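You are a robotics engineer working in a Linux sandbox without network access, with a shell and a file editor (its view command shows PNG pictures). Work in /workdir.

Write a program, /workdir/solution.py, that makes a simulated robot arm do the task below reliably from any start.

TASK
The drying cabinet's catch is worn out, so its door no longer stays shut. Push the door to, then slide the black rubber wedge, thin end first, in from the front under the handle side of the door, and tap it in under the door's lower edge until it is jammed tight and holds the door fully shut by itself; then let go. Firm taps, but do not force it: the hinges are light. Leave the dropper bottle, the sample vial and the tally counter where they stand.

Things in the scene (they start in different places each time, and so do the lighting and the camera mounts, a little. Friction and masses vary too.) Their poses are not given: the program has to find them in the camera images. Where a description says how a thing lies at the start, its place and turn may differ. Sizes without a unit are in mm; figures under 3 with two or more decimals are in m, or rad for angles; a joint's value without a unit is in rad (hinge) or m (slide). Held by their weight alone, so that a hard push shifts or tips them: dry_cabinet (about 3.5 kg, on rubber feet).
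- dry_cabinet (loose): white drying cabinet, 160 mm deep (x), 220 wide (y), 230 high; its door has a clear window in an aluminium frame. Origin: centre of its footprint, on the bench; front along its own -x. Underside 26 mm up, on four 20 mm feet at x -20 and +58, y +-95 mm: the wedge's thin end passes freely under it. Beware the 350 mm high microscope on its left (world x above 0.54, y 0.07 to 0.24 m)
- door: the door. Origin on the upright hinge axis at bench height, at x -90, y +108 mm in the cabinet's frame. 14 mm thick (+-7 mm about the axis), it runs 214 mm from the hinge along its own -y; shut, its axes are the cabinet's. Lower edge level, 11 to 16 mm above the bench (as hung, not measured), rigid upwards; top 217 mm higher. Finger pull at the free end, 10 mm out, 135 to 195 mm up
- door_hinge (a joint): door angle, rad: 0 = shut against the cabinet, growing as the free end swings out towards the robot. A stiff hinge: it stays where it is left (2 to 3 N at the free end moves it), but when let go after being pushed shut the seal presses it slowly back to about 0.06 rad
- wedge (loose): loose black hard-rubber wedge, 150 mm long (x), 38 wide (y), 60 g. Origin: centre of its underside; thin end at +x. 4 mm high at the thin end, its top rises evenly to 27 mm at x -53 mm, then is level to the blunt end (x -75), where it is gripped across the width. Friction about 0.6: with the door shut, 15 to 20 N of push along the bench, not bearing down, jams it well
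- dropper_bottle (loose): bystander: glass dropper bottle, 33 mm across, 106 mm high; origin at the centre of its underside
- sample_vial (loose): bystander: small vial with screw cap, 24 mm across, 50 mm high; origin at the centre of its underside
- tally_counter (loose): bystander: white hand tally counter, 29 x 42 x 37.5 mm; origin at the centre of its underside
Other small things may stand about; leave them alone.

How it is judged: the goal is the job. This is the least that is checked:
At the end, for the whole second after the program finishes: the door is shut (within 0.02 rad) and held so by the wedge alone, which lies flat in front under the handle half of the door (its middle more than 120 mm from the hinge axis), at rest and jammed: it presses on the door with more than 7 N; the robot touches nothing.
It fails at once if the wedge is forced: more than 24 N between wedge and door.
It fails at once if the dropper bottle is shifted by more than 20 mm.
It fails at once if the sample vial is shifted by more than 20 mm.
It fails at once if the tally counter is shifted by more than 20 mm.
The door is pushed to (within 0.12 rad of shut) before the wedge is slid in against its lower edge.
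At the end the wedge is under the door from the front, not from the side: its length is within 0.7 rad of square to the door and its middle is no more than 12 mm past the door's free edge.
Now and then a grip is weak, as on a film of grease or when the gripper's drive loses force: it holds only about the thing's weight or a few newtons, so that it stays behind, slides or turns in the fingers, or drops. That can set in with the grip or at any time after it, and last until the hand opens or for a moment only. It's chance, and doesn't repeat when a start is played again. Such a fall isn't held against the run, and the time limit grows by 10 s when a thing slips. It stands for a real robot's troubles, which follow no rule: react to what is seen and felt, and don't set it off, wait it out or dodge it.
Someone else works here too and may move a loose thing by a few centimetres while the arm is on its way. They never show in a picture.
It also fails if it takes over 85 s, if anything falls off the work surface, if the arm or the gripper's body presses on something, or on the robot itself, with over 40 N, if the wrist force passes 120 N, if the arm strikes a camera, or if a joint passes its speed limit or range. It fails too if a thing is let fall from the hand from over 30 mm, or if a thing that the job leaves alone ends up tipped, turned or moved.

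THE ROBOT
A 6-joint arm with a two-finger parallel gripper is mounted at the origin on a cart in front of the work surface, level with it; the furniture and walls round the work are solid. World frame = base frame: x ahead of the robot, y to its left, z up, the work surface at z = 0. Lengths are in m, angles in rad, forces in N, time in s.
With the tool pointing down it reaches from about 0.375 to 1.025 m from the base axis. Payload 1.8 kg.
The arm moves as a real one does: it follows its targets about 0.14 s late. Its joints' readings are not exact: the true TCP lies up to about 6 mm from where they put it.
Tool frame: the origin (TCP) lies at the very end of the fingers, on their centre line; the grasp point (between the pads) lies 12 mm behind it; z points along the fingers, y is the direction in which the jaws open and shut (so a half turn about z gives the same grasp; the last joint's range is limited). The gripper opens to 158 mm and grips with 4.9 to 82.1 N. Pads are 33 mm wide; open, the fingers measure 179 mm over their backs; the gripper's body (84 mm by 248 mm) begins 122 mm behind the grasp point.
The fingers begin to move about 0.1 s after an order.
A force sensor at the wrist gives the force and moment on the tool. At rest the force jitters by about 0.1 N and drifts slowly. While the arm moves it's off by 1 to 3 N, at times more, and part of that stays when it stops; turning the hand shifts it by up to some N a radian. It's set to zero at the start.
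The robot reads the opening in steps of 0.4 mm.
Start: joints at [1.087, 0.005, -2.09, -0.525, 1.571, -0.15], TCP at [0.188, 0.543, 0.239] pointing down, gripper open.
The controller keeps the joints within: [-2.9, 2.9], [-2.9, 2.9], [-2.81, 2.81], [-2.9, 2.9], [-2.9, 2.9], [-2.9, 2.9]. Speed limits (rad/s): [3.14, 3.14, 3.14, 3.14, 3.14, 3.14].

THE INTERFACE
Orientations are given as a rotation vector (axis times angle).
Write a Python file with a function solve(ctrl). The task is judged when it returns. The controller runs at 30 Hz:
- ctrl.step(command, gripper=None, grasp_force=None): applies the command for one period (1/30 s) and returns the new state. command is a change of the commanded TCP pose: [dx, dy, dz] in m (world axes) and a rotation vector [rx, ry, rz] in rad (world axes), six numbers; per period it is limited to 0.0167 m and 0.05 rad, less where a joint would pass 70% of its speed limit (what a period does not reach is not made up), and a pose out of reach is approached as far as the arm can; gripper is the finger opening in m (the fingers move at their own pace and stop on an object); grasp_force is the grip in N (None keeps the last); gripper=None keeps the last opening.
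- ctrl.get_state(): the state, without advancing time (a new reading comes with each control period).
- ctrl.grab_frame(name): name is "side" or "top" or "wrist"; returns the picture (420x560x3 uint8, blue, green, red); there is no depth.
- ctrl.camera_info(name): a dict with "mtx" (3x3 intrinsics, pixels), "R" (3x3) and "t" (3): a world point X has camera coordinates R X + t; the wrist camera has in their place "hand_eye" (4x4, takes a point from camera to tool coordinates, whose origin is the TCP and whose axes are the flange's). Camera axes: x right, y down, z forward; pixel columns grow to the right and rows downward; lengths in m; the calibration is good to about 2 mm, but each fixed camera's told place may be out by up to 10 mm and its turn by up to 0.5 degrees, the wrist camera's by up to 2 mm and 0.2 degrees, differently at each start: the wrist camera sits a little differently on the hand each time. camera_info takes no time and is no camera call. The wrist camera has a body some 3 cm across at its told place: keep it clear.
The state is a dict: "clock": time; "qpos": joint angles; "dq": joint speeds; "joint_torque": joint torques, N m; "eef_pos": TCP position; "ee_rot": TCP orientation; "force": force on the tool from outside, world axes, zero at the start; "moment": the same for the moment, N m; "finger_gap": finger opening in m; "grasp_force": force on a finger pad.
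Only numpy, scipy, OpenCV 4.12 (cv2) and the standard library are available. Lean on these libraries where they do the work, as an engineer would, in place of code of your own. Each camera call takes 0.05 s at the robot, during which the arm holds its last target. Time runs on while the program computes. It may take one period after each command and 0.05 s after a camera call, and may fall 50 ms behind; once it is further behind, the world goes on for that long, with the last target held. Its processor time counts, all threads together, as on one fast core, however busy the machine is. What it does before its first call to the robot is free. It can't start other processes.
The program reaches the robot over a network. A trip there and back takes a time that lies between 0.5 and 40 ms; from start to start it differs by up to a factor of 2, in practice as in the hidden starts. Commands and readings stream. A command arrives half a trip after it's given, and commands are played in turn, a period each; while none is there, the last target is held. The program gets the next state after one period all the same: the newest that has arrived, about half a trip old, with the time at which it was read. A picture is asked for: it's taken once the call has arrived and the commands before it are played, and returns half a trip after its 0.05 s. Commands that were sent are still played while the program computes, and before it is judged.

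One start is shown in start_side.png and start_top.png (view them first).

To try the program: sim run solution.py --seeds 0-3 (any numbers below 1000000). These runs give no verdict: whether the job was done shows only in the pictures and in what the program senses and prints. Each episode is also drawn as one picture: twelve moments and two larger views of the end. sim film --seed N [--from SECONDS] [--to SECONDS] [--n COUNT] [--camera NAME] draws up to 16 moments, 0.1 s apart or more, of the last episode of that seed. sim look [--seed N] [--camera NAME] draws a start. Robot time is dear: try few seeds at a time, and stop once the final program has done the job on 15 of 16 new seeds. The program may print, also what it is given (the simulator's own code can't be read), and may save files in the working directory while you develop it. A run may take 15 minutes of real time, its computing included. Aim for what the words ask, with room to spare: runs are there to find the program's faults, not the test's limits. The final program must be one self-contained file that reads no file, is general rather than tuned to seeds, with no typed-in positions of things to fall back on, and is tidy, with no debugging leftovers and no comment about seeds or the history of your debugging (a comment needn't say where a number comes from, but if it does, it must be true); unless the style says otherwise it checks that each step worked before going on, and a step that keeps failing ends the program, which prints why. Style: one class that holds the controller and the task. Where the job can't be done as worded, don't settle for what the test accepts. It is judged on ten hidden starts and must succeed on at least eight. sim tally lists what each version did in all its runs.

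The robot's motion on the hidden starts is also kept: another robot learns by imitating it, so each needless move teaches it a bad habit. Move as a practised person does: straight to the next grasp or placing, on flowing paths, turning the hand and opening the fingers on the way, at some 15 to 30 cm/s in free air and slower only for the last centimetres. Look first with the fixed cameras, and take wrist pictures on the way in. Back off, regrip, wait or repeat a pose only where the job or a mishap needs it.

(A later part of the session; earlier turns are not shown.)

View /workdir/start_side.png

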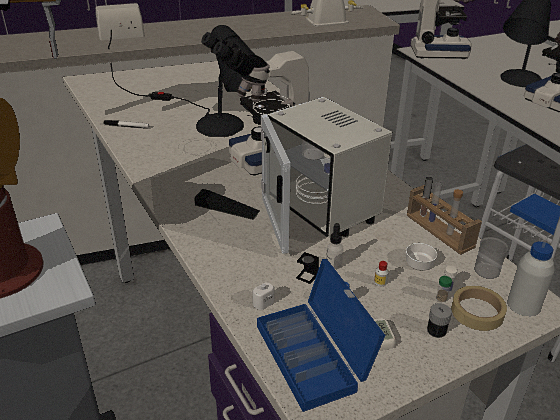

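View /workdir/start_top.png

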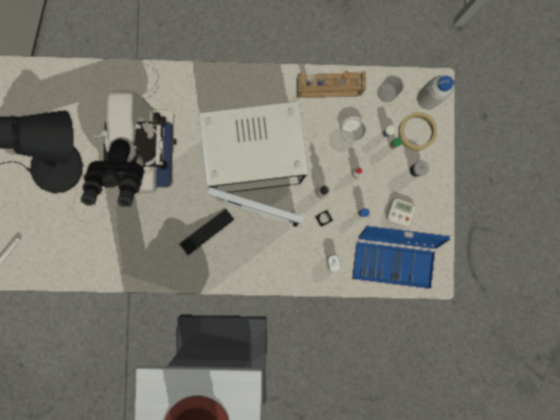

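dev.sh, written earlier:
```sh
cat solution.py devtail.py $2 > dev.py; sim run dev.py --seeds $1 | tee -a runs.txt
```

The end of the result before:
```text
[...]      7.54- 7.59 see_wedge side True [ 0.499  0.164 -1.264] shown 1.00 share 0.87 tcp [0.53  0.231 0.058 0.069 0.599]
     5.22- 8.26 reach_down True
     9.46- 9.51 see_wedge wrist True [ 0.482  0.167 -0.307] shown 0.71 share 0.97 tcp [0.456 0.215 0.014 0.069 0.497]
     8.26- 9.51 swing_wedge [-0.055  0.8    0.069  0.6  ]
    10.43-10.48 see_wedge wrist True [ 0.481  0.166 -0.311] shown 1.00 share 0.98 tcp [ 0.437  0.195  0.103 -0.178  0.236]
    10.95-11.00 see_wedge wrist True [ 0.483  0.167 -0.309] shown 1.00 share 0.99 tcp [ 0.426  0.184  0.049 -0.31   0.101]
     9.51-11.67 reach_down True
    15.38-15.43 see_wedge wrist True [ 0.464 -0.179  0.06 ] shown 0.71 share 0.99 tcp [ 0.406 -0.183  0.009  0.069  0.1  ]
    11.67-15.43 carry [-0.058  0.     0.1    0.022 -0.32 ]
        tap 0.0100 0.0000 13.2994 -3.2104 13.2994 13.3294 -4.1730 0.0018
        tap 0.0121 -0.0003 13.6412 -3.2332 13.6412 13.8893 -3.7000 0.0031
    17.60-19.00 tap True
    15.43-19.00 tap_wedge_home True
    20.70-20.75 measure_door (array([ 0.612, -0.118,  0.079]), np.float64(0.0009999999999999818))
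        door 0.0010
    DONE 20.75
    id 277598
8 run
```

```bash
cd /workdir && cat -n solution.py | sed -n 1,480p
```

```bash
cd /workdir && cat -n solution.py | sed -n 481,1000p
```

```bash
cd /workdir && cat devtail.py dev.sh; ls pics | tail -50; sim tally | tail -40
```

```text
     1	"""Push the drying cabinet's door to, and jam it shut with the rubber wedge.
     2	
     3	The fixed cameras find the cabinet, the door and the wedge, and the wrist camera refines them on
     4	the way in. The wedge is carried just above the bench, slid under the door, released, and tapped
     5	home with the fingertips, so that the hand neither bears down on it nor levers it. Where the wide
     6	gripper body has no room to grasp it, a fingertip first swings the wedge round on the bench.
     7	
     8	Things have planar poses (x, y, yaw). The hand's pose is (x, y, z, yaw, tilt): yaw is the heading
     9	of the camera side of the hand, and a positive tilt points the fingers towards that side.
    10	Units are m, rad, N and s.
    11	"""
    12	from collections import deque, namedtuple
    13	from itertools import product
    14	
    15	import cv2
    16	import numpy as np
    17	from scipy.interpolate import BSpline
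    18	from scipy.ndimage import minimum_filter1d
    19	from scipy.optimize import least_squares
    20	from scipy.spatial.transform import Rotation
    21	
    22	# Cabinet and door, each in its own frame. A box is (lowest corner, highest corner).
    23	CABINET_TOP, CABINET_FRONT, CABINET_SIDE = 0.230, -0.080, 0.110
    24	CABINET_BOX = ((-0.083, -CABINET_SIDE, 0.026), (0.080, CABINET_SIDE, CABINET_TOP))
    25	VENT_X, VENT_Y = (0.005, 0.055), np.linspace(-0.030, 0.030, 6)
    26	HINGE = (-0.090, 0.108)
    27	DOOR_FACE = -0.097                                  # outer face of the shut door, in the cabinet's frame
    28	DOOR_BOX = ((-0.007, -0.214, 0.011), (0.007, 0.0, 0.233))
    29	DOOR_KEEP_OUT = (((-0.007, -0.214, -1.0), (0.1, 0.005, 0.233)),  # with the gap behind it
    30	                 ((-0.017, -0.214, 0.13), (0.1, -0.02, 0.21)))   # finger pull and gauge
    31	DOOR_FOOTPRINT = ((-0.007, -0.220), (0.17, 0.005))
    32	DOOR_AJAR = 0.07                                    # allowance for the seal pressing the door back
    33	BENCH_EDGE = 0.345                                  # world x of the bench's front edge
    34	MICROSCOPE = (((0.595, 0.07, -1.0), (0.90, 0.24, 0.35)),         # stand
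    35	              ((0.540, 0.07, 0.22), (0.90, 0.24, 0.35)))         # overhanging eyepieces
    36	
    37	# Wedge: the corners of its side profile, on both sides.
    38	HALF_LENGTH, HALF_WIDTH, WEDGE_FRICTION = 0.075, 0.019, 0.6
    39	WEDGE = np.array([(x, y, z) for y in (-HALF_WIDTH, HALF_WIDTH) for x, z in
    40	                  ((-0.075, 0), (0.075, 0), (0.075, 0.004), (-0.053, 0.027), (-0.075, 0.027))])
    41	WEDGE_FOOTPRINT = np.array(list(product(np.linspace(-HALF_LENGTH, HALF_LENGTH, 7), (-HALF_WIDTH, HALF_WIDTH))))
    42	WEDGE_CENTRE, FRICTION_RADIUS = -0.018, 0.037       # centre of mass, and the spread of its friction on the bench
    43	BLUNT_GRIP = -0.058
    44	
    45	# Arm and hand.
    46	SHOULDER_Z, UPPER_ARM, FOREARM, SIDE_OFFSET, WRIST_LINK, TOOL_LENGTH = 0.3041, 0.4517, 0.423, 0.0862, 0.2, 0.3053
    47	MIN_FOLD, WRIST_RANGE = 0.148, 2.87                 # shoulder to wrist at the elbow's limit; joints 4 and 6
    48	PAD_HALF, FINGER_THICKNESS = 0.0165, 0.011
    49	PERIOD, LAG, PICTURE_SIZE = 1 / 30, 0.14, (420, 560)
    50	METRIC = np.array([1, 1, 1, 0.19, 0.3])             # path length per unit of each pose coordinate
    51	SPEED, ACCELERATION = 0.27, 0.7
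    52	MIN_ROOM, COMFORT = 0.008, 0.018                    # least and preferred clearance
    53	
    54	# The job.
    55	PUSH_RADIUS, PUSH_HEIGHT, PUSH_TILT = 0.150, 0.205, 0.25
    56	LANE = 0.158                                        # from the hinge to where the wedge goes in
    57	GRASP_GAP, RELEASE_GAP, TAP_GAP, GRIP_FORCE = 0.066, 0.056, 0.012, 40.0
    58	TIP_HEIGHT, TAP_HEIGHT = 0.006, 0.008              # lowest corner of the fingers above the bench
    59	TAP_DRAW, TAP_FORCE, JAMMED_FORCE, LEAST_FORCE = 0.005, 17.5, 15.0, 10.5
    60	DRAG_LENGTH, DRAG_SPEED, DRAG_FORCE, DRAG_TILT = 0.075, 0.06, 6.0, 0.55
    61	SHUT_ANGLE = 0.014
    62	MAX_TAPS, MAX_ATTEMPTS, TIME_LIMIT = 7, 8, 72.0
    63	
    64	View = namedtuple("View", "grey matrix centre hand_mask")
    65	# along: place on the wedge; turn: 0 with the camera over the thin end, -pi with it over the blunt end;
    66	# lean: tilt of the hand towards the blunt end; depth: how far past the door's face it can bring the thin end.
    67	Grasp = namedtuple("Grasp", "along turn lean depth cost", defaults=(0.0, 0.0))
    68	# The wedge turns by `angle`, pushed sideways at `along` by a hand of this yaw and greatest tilt.
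    69	Swing = namedtuple("Swing", "along angle yaw tilt")
    70	
    71	
    72	class JobFailed(Exception):
    73	    """A step cannot be done, or keeps failing."""
    74	
    75	
    76	# ---------------------------------------------------------------------------------------- geometry
    77	
    78	def wrap(angle):
    79	    return (angle + np.pi) % (2 * np.pi) - np.pi
    80	
    81	
    82	def heading(yaw):
    83	    return np.array([np.cos(yaw), np.sin(yaw)])
    84	
    85	
    86	def to_world(pose, points):
    87	    """Points (2D or 3D) from the frame of a planar pose to the world."""
    88	    out = np.array(points, float)
    89	    c, s = heading(pose[2])
    90	    out[..., :2] = out[..., :2] @ np.array([[c, s], [-s, c]]) + pose[:2]
    91	    return out
    92	
    93	
    94	def to_local(pose, points):
    95	    out = np.array(points, float)
    96	    c, s = heading(pose[2])
    97	    out[..., :2] = (out[..., :2] - pose[:2]) @ np.array([[c, -s], [s, c]])
    98	    return out
    99	
   100	
   101	def plane_grid(pose, xs, ys, z):
   102	    """World points of a level grid in a planar frame: x along the columns, y along the rows."""
   103	    return to_world(pose, np.stack([*np.meshgrid(xs, ys), np.full((len(ys), len(xs)), z)], -1))
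   104	
   105	
   106	def box_distance(points, box):
   107	    """Signed distance from points to an axis-aligned box."""
   108	    beyond = [np.maximum(low - points[..., k], points[..., k] - high) for k, (low, high) in enumerate(zip(*box))]
   109	    return np.sqrt(sum(np.maximum(b, 0) ** 2 for b in beyond)) + np.minimum(np.maximum.reduce(beyond), 0)
   110	
   111	
   112	def door_pose(cabinet, angle):
   113	    return np.r_[to_world(cabinet, HINGE), cabinet[2] - angle]
   114	
   115	
   116	def hand_axes(poses):
   117	    """The tool's x, y and z axes, as rows."""
   118	    (cy, sy), (ct, st) = heading(poses[..., 3]), heading(poses[..., 4])
   119	    return np.stack([np.stack([ct * cy, ct * sy, st], -1), np.stack([sy, -cy, 0 * st], -1),
   120	                     np.stack([st * cy, st * sy, -ct], -1)], -2)
   121	
   122	
   123	def hand_rotation(pose):
   124	    return Rotation.from_matrix(hand_axes(pose).T)
   125	
   126	
   127	def raised(pose, height):
   128	    return pose + (0, 0, height, 0, 0)
   129	
   130	
   131	def advanced(pose, yaw, distance):
   132	    return pose + np.r_[distance * heading(yaw), 0, 0, 0]
   133	
   134	
   135	def hand_on(wedge, grasp, height=TIP_HEIGHT):
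   136	    """Pose of the hand across the wedge, with the yaw that is nearest the middle of the last joint's range."""
   137	    x, y = to_world(wedge, (grasp.along, 0))
   138	    middle = np.arctan2(y, x) - SIDE_OFFSET / np.hypot(x, y)
   139	    return np.array([x, y, height + PAD_HALF * abs(np.sin(grasp.lean)),
   140	                     middle + wrap(wedge[2] + grasp.turn - middle), grasp.lean * np.cos(grasp.turn)])
   141	
   142	
   143	def wedge_in_hand(poses, grasp):
   144	    yaw = poses[..., 3] - grasp.turn
   145	    return np.stack([poses[..., 0] - grasp.along * np.cos(yaw), poses[..., 1] - grasp.along * np.sin(yaw), yaw], -1)
   146	
   147	
   148	def footprints(wedges):
   149	    """Points along both sides of the wedge, for any number of its poses."""
   150	    (c, s), (x, y) = heading(wedges[..., 2:]), WEDGE_FOOTPRINT.T
   151	    return wedges[..., None, :2] + np.stack([c * x - s * y, s * x + c * y], -1)
   152	
   153	
   154	def on_bench(wedges):
   155	    """By how much the wedge's centre of mass lies more than 2 cm inside the bench's edge."""
   156	    return wedges[..., 0] + WEDGE_CENTRE * np.cos(wedges[..., 2]) - BENCH_EDGE - 0.02
   157	
   158	
   159	def hand_behind(wedge, turn, gap):
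   160	    """Pose of the hand behind the blunt end, leaning away from the door as far as the elbow allows."""
   161	    along = -HALF_LENGTH - PAD_HALF - gap
   162	    lean = np.clip((np.hypot(*to_world(wedge, (along, 0))) - 0.372) / 0.28, -0.15, 0.12)
   163	    return hand_on(wedge, Grasp(along, turn, lean), TAP_HEIGHT)
   164	
   165	
   166	def reachable_tilt(place, most):
   167	    """As much forward tilt, up to `most`, as the elbow allows with the fingertips on the bench at `place`."""
   168	    return np.clip((np.hypot(*place) - 0.375) / 0.26, 0, most)
   169	
   170	
   171	def hand_on_top(wedge, along, yaw):
   172	    """Pose of the closed hand with the fingers' rear edge just above the wedge,
   173	    a little beyond its centre line so that a pull does not roll it over."""
   174	    edge = to_world(wedge, (along, 0)) + 0.006 * heading(yaw)
   175	    tilt = reachable_tilt(edge, DRAG_TILT)
   176	    top = np.interp(along, WEDGE[4:1:-1, 0], WEDGE[4:1:-1, 2])
   177	    return np.r_[edge + PAD_HALF * np.cos(tilt) * heading(yaw), top + 0.008 + PAD_HALF * np.sin(tilt), yaw, tilt]
   178	
   179	
   180	def swung(wedge, along, angle):
   181	    """The wedge after a sideways push at `along`: it turns about a point on the other side of its centre of mass."""
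   182	    pivot, yaw = WEDGE_CENTRE + FRICTION_RADIUS ** 2 / (WEDGE_CENTRE - along), wedge[2] + angle
   183	    return np.r_[to_world(wedge, (pivot, 0)) - pivot * heading(yaw), yaw]
   184	
   185	
   186	def swing_poses(wedge, swing, step=0.2):
   187	    """Poses of the closed hand through a swing; the first is just clear of the wedge's side."""
   188	    poses = []
   189	    for angle in np.linspace(0, swing.angle, round(abs(swing.angle) / step) + 1):
   190	        turned = swung(wedge, swing.along, angle)
   191	        thickness = np.abs(heading(swing.yaw - turned[2])) @ (FINGER_THICKNESS, PAD_HALF + 0.01 * swing.tilt)
   192	        aside = HALF_WIDTH + thickness + (0.007 if angle == 0 else 0)
   193	        place = to_world(turned, (swing.along, aside * np.sign((WEDGE_CENTRE - swing.along) * swing.angle)))
   194	        tilt = reachable_tilt(place, swing.tilt)
   195	        poses.append((*place, TIP_HEIGHT + PAD_HALF * np.sin(tilt), swing.yaw, tilt))
   196	    return np.array(poses)
   197	
   198	
   199	# ------------------------------------------------------------------------------- room and routes
   200	
   201	def hand_shape(gap):
   202	    """The hand as spheres (x, y, z, radius) in the tool frame."""
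   203	    body = product((-0.042, 0.042), np.linspace(-0.124, 0.124, 9), (-0.134, -0.215), (0,))
   204	    fingers = [(x, side * (gap / 2 + back), z, 0) for x, side, (back, z) in
   205	               product((-PAD_HALF, PAD_HALF), (-1, 1), ((FINGER_THICKNESS, 0), (0.025, -0.08)))]
   206	    ends = [(0, 0.124, -0.134, 0), (0, -0.124, -0.134, 0)]
   207	    camera, bracket, wrist = (0.077, -0.004, -0.228, 0.02), (-0.07, 0, -0.14, 0.025), (0, 0, -TOOL_LENGTH, 0.05)
   208	    return np.array([*body, *fingers, *ends, camera, bracket, wrist])
   209	
   210	
   211	def joint_room(poses):
   212	    """Margins to the elbow's and the wrist's limits, scaled like clearances: MIN_ROOM at the limit."""
   213	    axes = hand_axes(poses)
   214	    tool_x, tool_z = axes[..., 0, :], axes[..., 2, :]
   215	    wrist = poses[..., :3] - TOOL_LENGTH * tool_z
   216	    base = np.arctan2(wrist[..., 1], wrist[..., 0])
   217	    base -= np.arcsin(np.minimum(SIDE_OFFSET / np.hypot(wrist[..., 0], wrist[..., 1]), 1))
   218	    outward = np.stack([*heading(base), 0 * base], -1)
   219	    link = np.cross(tool_z, np.cross((0, 0, 1), outward))
   220	    link /= np.linalg.norm(link, axis=-1, keepdims=True)
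   221	    fourth_axis = wrist - WRIST_LINK * link
   222	    out, up = np.sum(fourth_axis * outward, -1), fourth_axis[..., 2] - SHOULDER_Z
   223	    span = np.hypot(out, up)
   224	    bend = np.arccos(np.clip((span ** 2 + FOREARM ** 2 - UPPER_ARM ** 2) / (2 * span * FOREARM), -1, 1))
   225	    fourth = np.arctan2(np.sum(link * outward, -1), link[..., 2]) - np.arctan2(out, up) - bend
   226	    sixth = np.arctan2(np.sum(tool_x * np.cross(tool_z, link), -1), np.sum(tool_x * link, -1))
   227	    sixth = base - poses[..., 3] + wrap(sixth - base + poses[..., 3])
   228	    fold = np.hypot(out, np.maximum(up, 0))         # below the shoulder the wrist must also clear the base
   229	    turn = WRIST_RANGE - np.maximum(np.abs(fourth), np.abs(sixth))
   230	    return np.stack([fold - MIN_FOLD, 0.1 * turn], -1) + MIN_ROOM
   231	
   232	
   233	def hand_room(poses, gap, cabinet, door_angle):
   234	    """For each pose, the clearances to the cabinet, the door, the microscope and the joint limits."""
   235	    shape = hand_shape(gap)
   236	    points = poses[..., None, :3] + shape[:, :3] @ hand_axes(poses)
   237	    solids = [(to_local(cabinet, points), [CABINET_BOX]),
   238	              (to_local(door_pose(cabinet, door_angle), points), DOOR_KEEP_OUT), (points, MICROSCOPE)]
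   239	    room = [np.min([box_distance(local, box) - shape[:, 3] for box in boxes], (0, -1)) for local, boxes in solids]
   240	    return np.concatenate([np.stack(room, -1), joint_room(poses)], -1)
   241	
   242	
   243	def spline(control):
   244	    """The B-spline, over 0 to 1, that starts and ends on the first and last control points."""
   245	    degree = min(3, len(control) - 1)
   246	    knots = np.r_[[0] * degree, np.linspace(0, 1, len(control) - degree + 1), [1] * degree]
   247	    return BSpline(knots, np.asarray(control), degree)
   248	
   249	
   250	def curve(*control):
   251	    return spline(control)(np.linspace(0, 1, 240))
   252	
   253	
   254	def route(head, tail, room, free=(0, 1, 2, 3, 4), count=4):
   255	    """A smooth path that leaves along `head` and arrives along `tail`, bent in its `free` coordinates to keep
   256	    room(poses) comfortable in between. Returns the path and the least room there."""
   257	    control = np.vstack([head, np.linspace(head[-1], tail[0], count + 2)[1:-1], tail])
   258	    rows, free, unit = np.arange(count) + len(head), list(free), np.eye(len(control))
   259	    basis = spline(unit)(np.linspace(0, 1, 4 * len(control)))
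   260	    basis = basis[basis[:, rows].sum(1) > 0.1]
   261	    tension = 0.06 * np.vstack([np.diff(unit, 2, axis=0), 0.6 * np.diff(unit, axis=0)])
   262	
   263	    def points(x):
   264	        full = control.copy()
   265	        full[np.ix_(rows, free)] = x.reshape(count, -1) / METRIC[free]
   266	        return full
   267	
   268	    def residual(x):
   269	        full = points(x)
   270	        return np.r_[(tension @ (full * METRIC)[:, free]).ravel(), np.maximum(COMFORT - room(basis @ full), 0).ravel()]
   271	
   272	    def jacobian(x):
   273	        nudges = np.vstack([np.zeros(5), 1e-3 * np.diag(1 / METRIC)[free]])
   274	        lack = np.maximum(COMFORT - room(basis @ points(x) + nudges[:, None]), 0)
   275	        slopes = np.einsum("fsk,sc->skcf", (lack[1:] - lack[0]) / 1e-3, basis[:, rows])
   276	        return np.vstack([np.kron(tension[:, rows], np.eye(len(free))), slopes.reshape(-1, x.size)])
   277	
   278	    best = least_squares(residual, (control * METRIC)[np.ix_(rows, free)].ravel(), jacobian, ftol=0.01, max_nfev=14).x
   279	    return curve(*points(best)), room(basis @ points(best)).min()
   280	
   281	
   282	def arc_length(path):
   283	    return np.r_[0, np.cumsum(np.linalg.norm(np.diff(path, axis=0) * METRIC, axis=1) + 1e-9)]
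   284	
   285	
   286	def speed_limits(path, length, top_speed, end_speed, end_length):
   287	    """The speed allowed along a path: lower in bends, and down to `end_speed` for the last `end_length`."""
   288	    tangent = np.gradient(path * METRIC, length, axis=0)
   289	    bend = np.linalg.norm(np.gradient(tangent, length, axis=0), axis=1)
   290	    limit = np.clip(np.sqrt(ACCELERATION / (bend + 1e-6)), 0.04, top_speed)
   291	    limit = np.minimum(limit, end_speed + 2.8 * np.maximum(length[-1] - end_length - length, 0))
   292	    braking = np.minimum.accumulate((limit ** 2 + 2 * ACCELERATION * length)[::-1])[::-1]
   293	    return np.sqrt(braking - 2 * ACCELERATION * length)
   294	
   295	
   296	# ------------------------------------------------------------------------------------------ vision
   297	
   298	def project(view, points):
   299	    pixels = points @ view.matrix[:, :3].T + view.matrix[:, 3]
   300	    return pixels[..., :2] / np.maximum(pixels[..., 2:], 1e-3)
   301	
   302	
   303	def sample(image, pixels):
   304	    grid = np.asarray(pixels, np.float32).reshape(-1, pixels.shape[-2], 2)
   305	    values = cv2.remap(image, grid, None, cv2.INTER_LINEAR, borderMode=cv2.BORDER_REPLICATE)
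   306	    return values.reshape(pixels.shape[:-1])
   307	
   308	
   309	def grey_at(view, points):
   310	    return sample(view.grey, project(view, points))
   311	
   312	
   313	def hand_mask(info, gap, size):
   314	    """The wrist camera's pixels that show the hand itself."""
   315	    view = View(None, info["mtx"] @ np.linalg.inv(info["hand_eye"])[:3], None, None)
   316	    parts = [list(product((-0.06, 0.028), (-0.124, 0.124), (-0.15, -0.2))),
   317	             list(product((-0.02, 0.022), (-gap / 2 - 0.06, gap / 2 + 0.06), (-0.133, -0.16)))]
   318	    finger = ((-0.002, 0.002), (0.011, 0.002), (0.022, -0.075), (0.022, -0.135), (0.003, -0.135))
   319	    parts += [[(x, side * (gap / 2 + y), z) for x, (y, z) in product((-0.018, 0.018), finger)] for side in (-1, 1)]
   320	    mask = np.zeros(size, np.uint8)
   321	    for part in parts:
   322	        cv2.fillConvexPoly(mask, cv2.convexHull(project(view, np.array(part)).astype(np.int32)), 255)
   323	    return mask
   324	
   325	
   326	def visible(view, points, cabinet, door_angle):
   327	    """Which points are in the picture, and not hidden by the hand, the cabinet, the door or the microscope."""
   328	    pixels = project(view, points)
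   329	    seen = np.all((pixels > 3) & (pixels < np.array(view.grey.shape[::-1]) - 4), -1)
   330	    if view.hand_mask is not None:
   331	        seen &= sample(view.hand_mask, pixels) == 0
   332	    margin = np.array([0.004, 0.004, 0])
   333	    for pose, box in ((cabinet, CABINET_BOX), (door_pose(cabinet, door_angle), DOOR_BOX), (np.zeros(3), MICROSCOPE[0])):
   334	        start = to_local(pose, points)
   335	        ray = to_local(pose, view.centre) - start + 1e-9
   336	        near, far = (box[0] - margin - start) / ray, (box[1] + margin - start) / ray
   337	        seen &= np.maximum(np.minimum(near, far).max(-1), 0) > np.maximum(near, far).min(-1)
   338	    return seen
   339	
   340	
   341	def find_cabinet(view, around, reach, yaws):
   342	    """The cabinet's pose from the vent slots in its top, and the quality of the match (0 to 1)."""
   343	    cell, half = 0.002, 26
   344	    vent_centre = np.array([np.mean(VENT_X), 0.0])
   345	    fine = (np.arange(4 * (2 * half + 1)) - 4 * half - 1.5) * cell / 4
   346	    slots = np.outer(np.abs(fine[:, None] - VENT_Y).min(1) < 0.002, np.abs(fine) < np.ptp(VENT_X) / 2)
   347	    pattern = cv2.resize(1 - slots.astype(np.float32), (2 * half + 1,) * 2, interpolation=cv2.INTER_AREA)
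   348	    pattern = cv2.GaussianBlur(pattern, (0, 0), 0.8)
   349	    axis = np.arange(-reach - half * cell, reach + half * cell, cell)
   350	    origin = np.r_[to_world(around, vent_centre), around[2]]
   351	    top = grey_at(view, plane_grid(origin, axis, axis, CABINET_TOP))
   352	    matches = []
   353	    for yaw in yaws:
   354	        turn = cv2.getRotationMatrix2D((half, half), -np.degrees(yaw), 1)
   355	        turned = cv2.warpAffine(pattern, turn, pattern.shape, borderValue=1)
   356	        _, quality, _, corner = cv2.minMaxLoc(cv2.matchTemplate(top, turned, cv2.TM_CCOEFF_NORMED))
   357	        turn[:, 2] += corner
   358	        matches.append((quality, turn.astype(np.float32)))
   359	    warp = max(matches, key=lambda match: match[0])[1]
   360	    try:
   361	        quality, warp = cv2.findTransformECC(pattern, top, warp, cv2.MOTION_EUCLIDEAN, (3, 20, 1e-4), None, 1)
   362	    except cv2.error:
   363	        return around, 0.0
   364	    vents = np.r_[to_world(origin, axis[0] + cell * (warp @ (half, half, 1))),
   365	                  origin[2] + np.arctan2(warp[1, 0], warp[0, 0])]
   366	    return np.r_[to_world(vents, -vent_centre), vents[2]], quality
   367	
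   368	
   369	def door_evidence(view, cabinet, angles):
   370	    """For each door angle, how well the door's light top bar and black pull fit a fixed camera's picture."""
   371	    bar = plane_grid((0, 0, 0), (-0.011, -0.004, 0.004, 0.011), np.linspace(-0.205, -0.06, 24), CABINET_TOP)
   372	    pull = np.array([[(x, -0.2, z) for x in (-0.013, -0.024, 0.0)] for z in np.linspace(0.145, 0.19, 8)])
   373	    on_bar, on_pull = (np.log(10 + grey_at(view, np.array([to_world(door_pose(cabinet, a), part) for a in angles])))
   374	                       for part in (bar, pull))
   375	    edges = np.clip(on_bar[..., 1:3] - on_bar[..., ::3], -0.05, 0.2).mean(1)
   376	    black = np.clip(on_pull[..., 1:].min(-1) - on_pull[..., 0], 0, 0.6).mean(1)
   377	    return edges.sum(1) + edges.min(1) + 0.4 * black
   378	
   379	
   380	def fit_cabinet_front(view, cabinet):
   381	    """The cabinet's pose from the black seal along its top front edge, seen from close by; None if it is not seen."""
   382	    cell = 0.0005
   383	    xs, ys = CABINET_FRONT + np.arange(-0.04, 0.06, cell), np.arange(-0.07, 0.035, 0.003)
   384	    grey = grey_at(view, plane_grid(cabinet, xs, ys, CABINET_TOP)) + 10
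   385	    white_behind = minimum_filter1d(grey, 41, axis=1)[:, 26:-21]    # wider than the door's top bar
   386	    contrast = np.log(white_behind / grey[:, :-47]).mean(0)
   387	    if contrast.max() < 0.5:
   388	        return None
   389	    first = max(contrast.argmax() - 6, 0)
   390	    rise = (grey[:, 4:] - grey[:, :-4])[:, first:first + 15]
   391	    slope, offset = np.polyfit(ys, xs[first + 2 + rise.argmax(1)], 1)
   392	    cabinet = np.r_[to_world(cabinet, (offset - CABINET_FRONT, 0)), cabinet[2] - slope]
   393	    ys = -CABINET_SIDE + np.arange(-0.04, 0.04, cell)
   394	    seal, top = np.log(10 + grey_at(view, plane_grid(cabinet, CABINET_FRONT + np.array([-0.0017, 0.004]), ys, CABINET_TOP))).T
   395	    seal_start = np.convolve(top - seal, np.repeat([1, -1], 16) / 16, "valid")
   396	    if seal_start.max() > 0.5:
   397	        cabinet[:2] = to_world(cabinet, (0, ys[seal_start.argmax() + 16] + CABINET_SIDE - 0.001))
   398	    return cabinet
   399	
   400	
   401	def fit_door_angle(view, cabinet):
   402	    """The angle of the nearly shut door, from its top bar seen from close by."""
   403	    angles = np.arange(-0.02, 0.3, 0.002)
   404	    bar = plane_grid((0, 0, 0), (-0.0055, 0, 0.0055, -0.0085, 0.0085), np.linspace(-0.195, -0.07, 26), CABINET_TOP)
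   405	    grey = grey_at(view, np.array([to_world(door_pose(cabinet, angle), bar) for angle in angles]))
   406	    score = (grey[..., :3].min(-1) - grey[..., 3:] @ (0.35, 0.65)).mean(1)
   407	    peak = (score > 0.9 * score.max()) & (np.abs(angles - angles[score.argmax()]) < 0.02)
   408	    return angles[peak].mean() if peak.any() else np.inf
   409	
   410	
   411	def find_wedge(view, around, reach, yaws, cabinet, door_angle):
   412	    """The wedge's rough pose (either end first) as the best black bar on the bench, and its quality."""
   413	    cell, half = 0.004, 23
   414	    axis = np.arange(-reach - half * cell, reach + half * cell, cell)
   415	    bench = plane_grid((*around[:2], 0), axis, axis, 0.014)
   416	    grey, seen = grey_at(view, bench), visible(view, bench, cabinet, door_angle)
   417	    if not seen.any():
   418	        return around, 0.0
   419	    black = (seen * np.clip((0.55 - grey / np.percentile(grey[seen], 80)) / 0.2, 0, 1)).astype(np.float32)
   420	    grid = plane_grid((0, 0, 0), *[np.arange(-half, half + 1) * cell] * 2, 0)
   421	    matches = []
   422	    for yaw in yaws:
   423	        x, y, _ = np.abs(np.moveaxis(to_local((0, 0, yaw), grid), -1, 0))
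   424	        inside = (x < HALF_LENGTH) & (y < HALF_WIDTH)
   425	        rim = (x < HALF_LENGTH + 0.017) & (y < HALF_WIDTH + 0.023) & ((x > HALF_LENGTH + 0.005) | (y > HALF_WIDTH + 0.007))
   426	        kernel = (inside / inside.sum() - 1.5 * rim / rim.sum()).astype(np.float32)
   427	        _, quality, _, (col, row) = cv2.minMaxLoc(cv2.matchTemplate(black, kernel, cv2.TM_CCORR))
   428	        matches.append((quality, np.r_[bench[row + half, col + half, :2], yaw]))
   429	    quality, pose = max(matches, key=lambda match: match[0])
   430	    return pose, quality
   431	
   432	
   433	def fit_wedge(view, wedge, ranges, cabinet, door_angle):
   434	    """Fit the wedge's outline to the picture, seeking its edges within each of `ranges` in turn.
   435	    Returns its pose, the share of its outline that is visible, and the share of that which fits."""
   436	    def placed(state, points):
   437	        return to_world(state, points + (0, 0, state[3]))
   438	
   439	    state, share = np.r_[wedge, 0.0], 0.0
   440	    # From close by, the height is left loose to take up errors of scale.
   441	    trust = (30, 30, 2, 1e4 if view.hand_mask is None else 200)
   442	    focal = np.linalg.norm(np.cross(view.matrix[0, :3], view.matrix[2, :3]))
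   443	    pixel_size = view.matrix[2] @ np.r_[wedge[:2], 0, 1] / focal
   444	    for reach in ranges:
   445	        corners = project(view, placed(state, WEDGE))
   446	        hull = cv2.convexHull(corners.astype(np.float32), returnPoints=False).ravel()
   447	        points, normals = [], []
   448	        for a, b in zip(hull, np.roll(hull, -1)):
   449	            dx, dy = corners[b] - corners[a]
   450	            count = int(np.hypot(dx, dy) / np.ptp(corners, axis=0).max() * 36)
   451	            points += [WEDGE[a] + (WEDGE[b] - WEDGE[a]) * (k + 0.5) / count for k in range(count)]
   452	            normals += [np.array([dy, -dx]) / (np.hypot(dx, dy) + 1e-9)] * count
   453	        seen = visible(view, placed(state, np.array(points)), cabinet, door_angle)
   454	        if seen.sum() < 20:
   455	            return wedge, 0.0, 0.0
   456	        points, normals = np.array(points)[seen], np.array(normals)[seen]
   457	        span = max(reach / pixel_size, 2.5)
   458	        offsets = np.arange(-span - 1, span + 2, 0.5)
   459	        pixels = project(view, placed(state, points))
   460	        grey = sample(view.grey, pixels[:, None] + normals[:, None] * offsets[:, None])
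   461	        profile = np.log(10 + grey)
   462	        profile = np.minimum(profile, np.percentile(profile, 90) - 0.55)    # flattens the edges of shadows
   463	        rise = profile[:, 3:] - profile[:, :-3]
   464	        best = (rise * (1 - 0.3 * np.abs(offsets[:-3] + 0.75) / span)).argmax(1)
   465	        clear = rise[np.arange(len(best)), best] > 0.1
   466	        near = np.abs(np.arange(len(offsets) - 1) - best[:, None] - 1.5) < 3
   467	        weight = near * np.maximum(np.diff(grey), 0) + 1e-6
   468	        edges = pixels + normals * (weight @ (offsets[:-1] + 0.25) / weight.sum(1))[:, None]
   469	        anchor = np.r_[state[:3], 0]
   470	
   471	        def misfit(x):
   472	            return np.sum((project(view, placed(x, points)) - edges) * normals, 1)
   473	
   474	        state = least_squares(lambda x: np.r_[misfit(x) * clear, (x - anchor) * trust], state,
   475	                              loss="soft_l1", x_scale=(0.01, 0.01, 0.1, 0.01), max_nfev=6).x
   476	        share = np.mean(clear * np.exp(-misfit(state) ** 2 / 2))
   477	    slide = state[3] / (state[3] - view.centre[2])
   478	    return np.r_[state[:2] + slide * (view.centre[:2] - state[:2]), wrap(state[2])], seen.mean(), share
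   479	
   480
```

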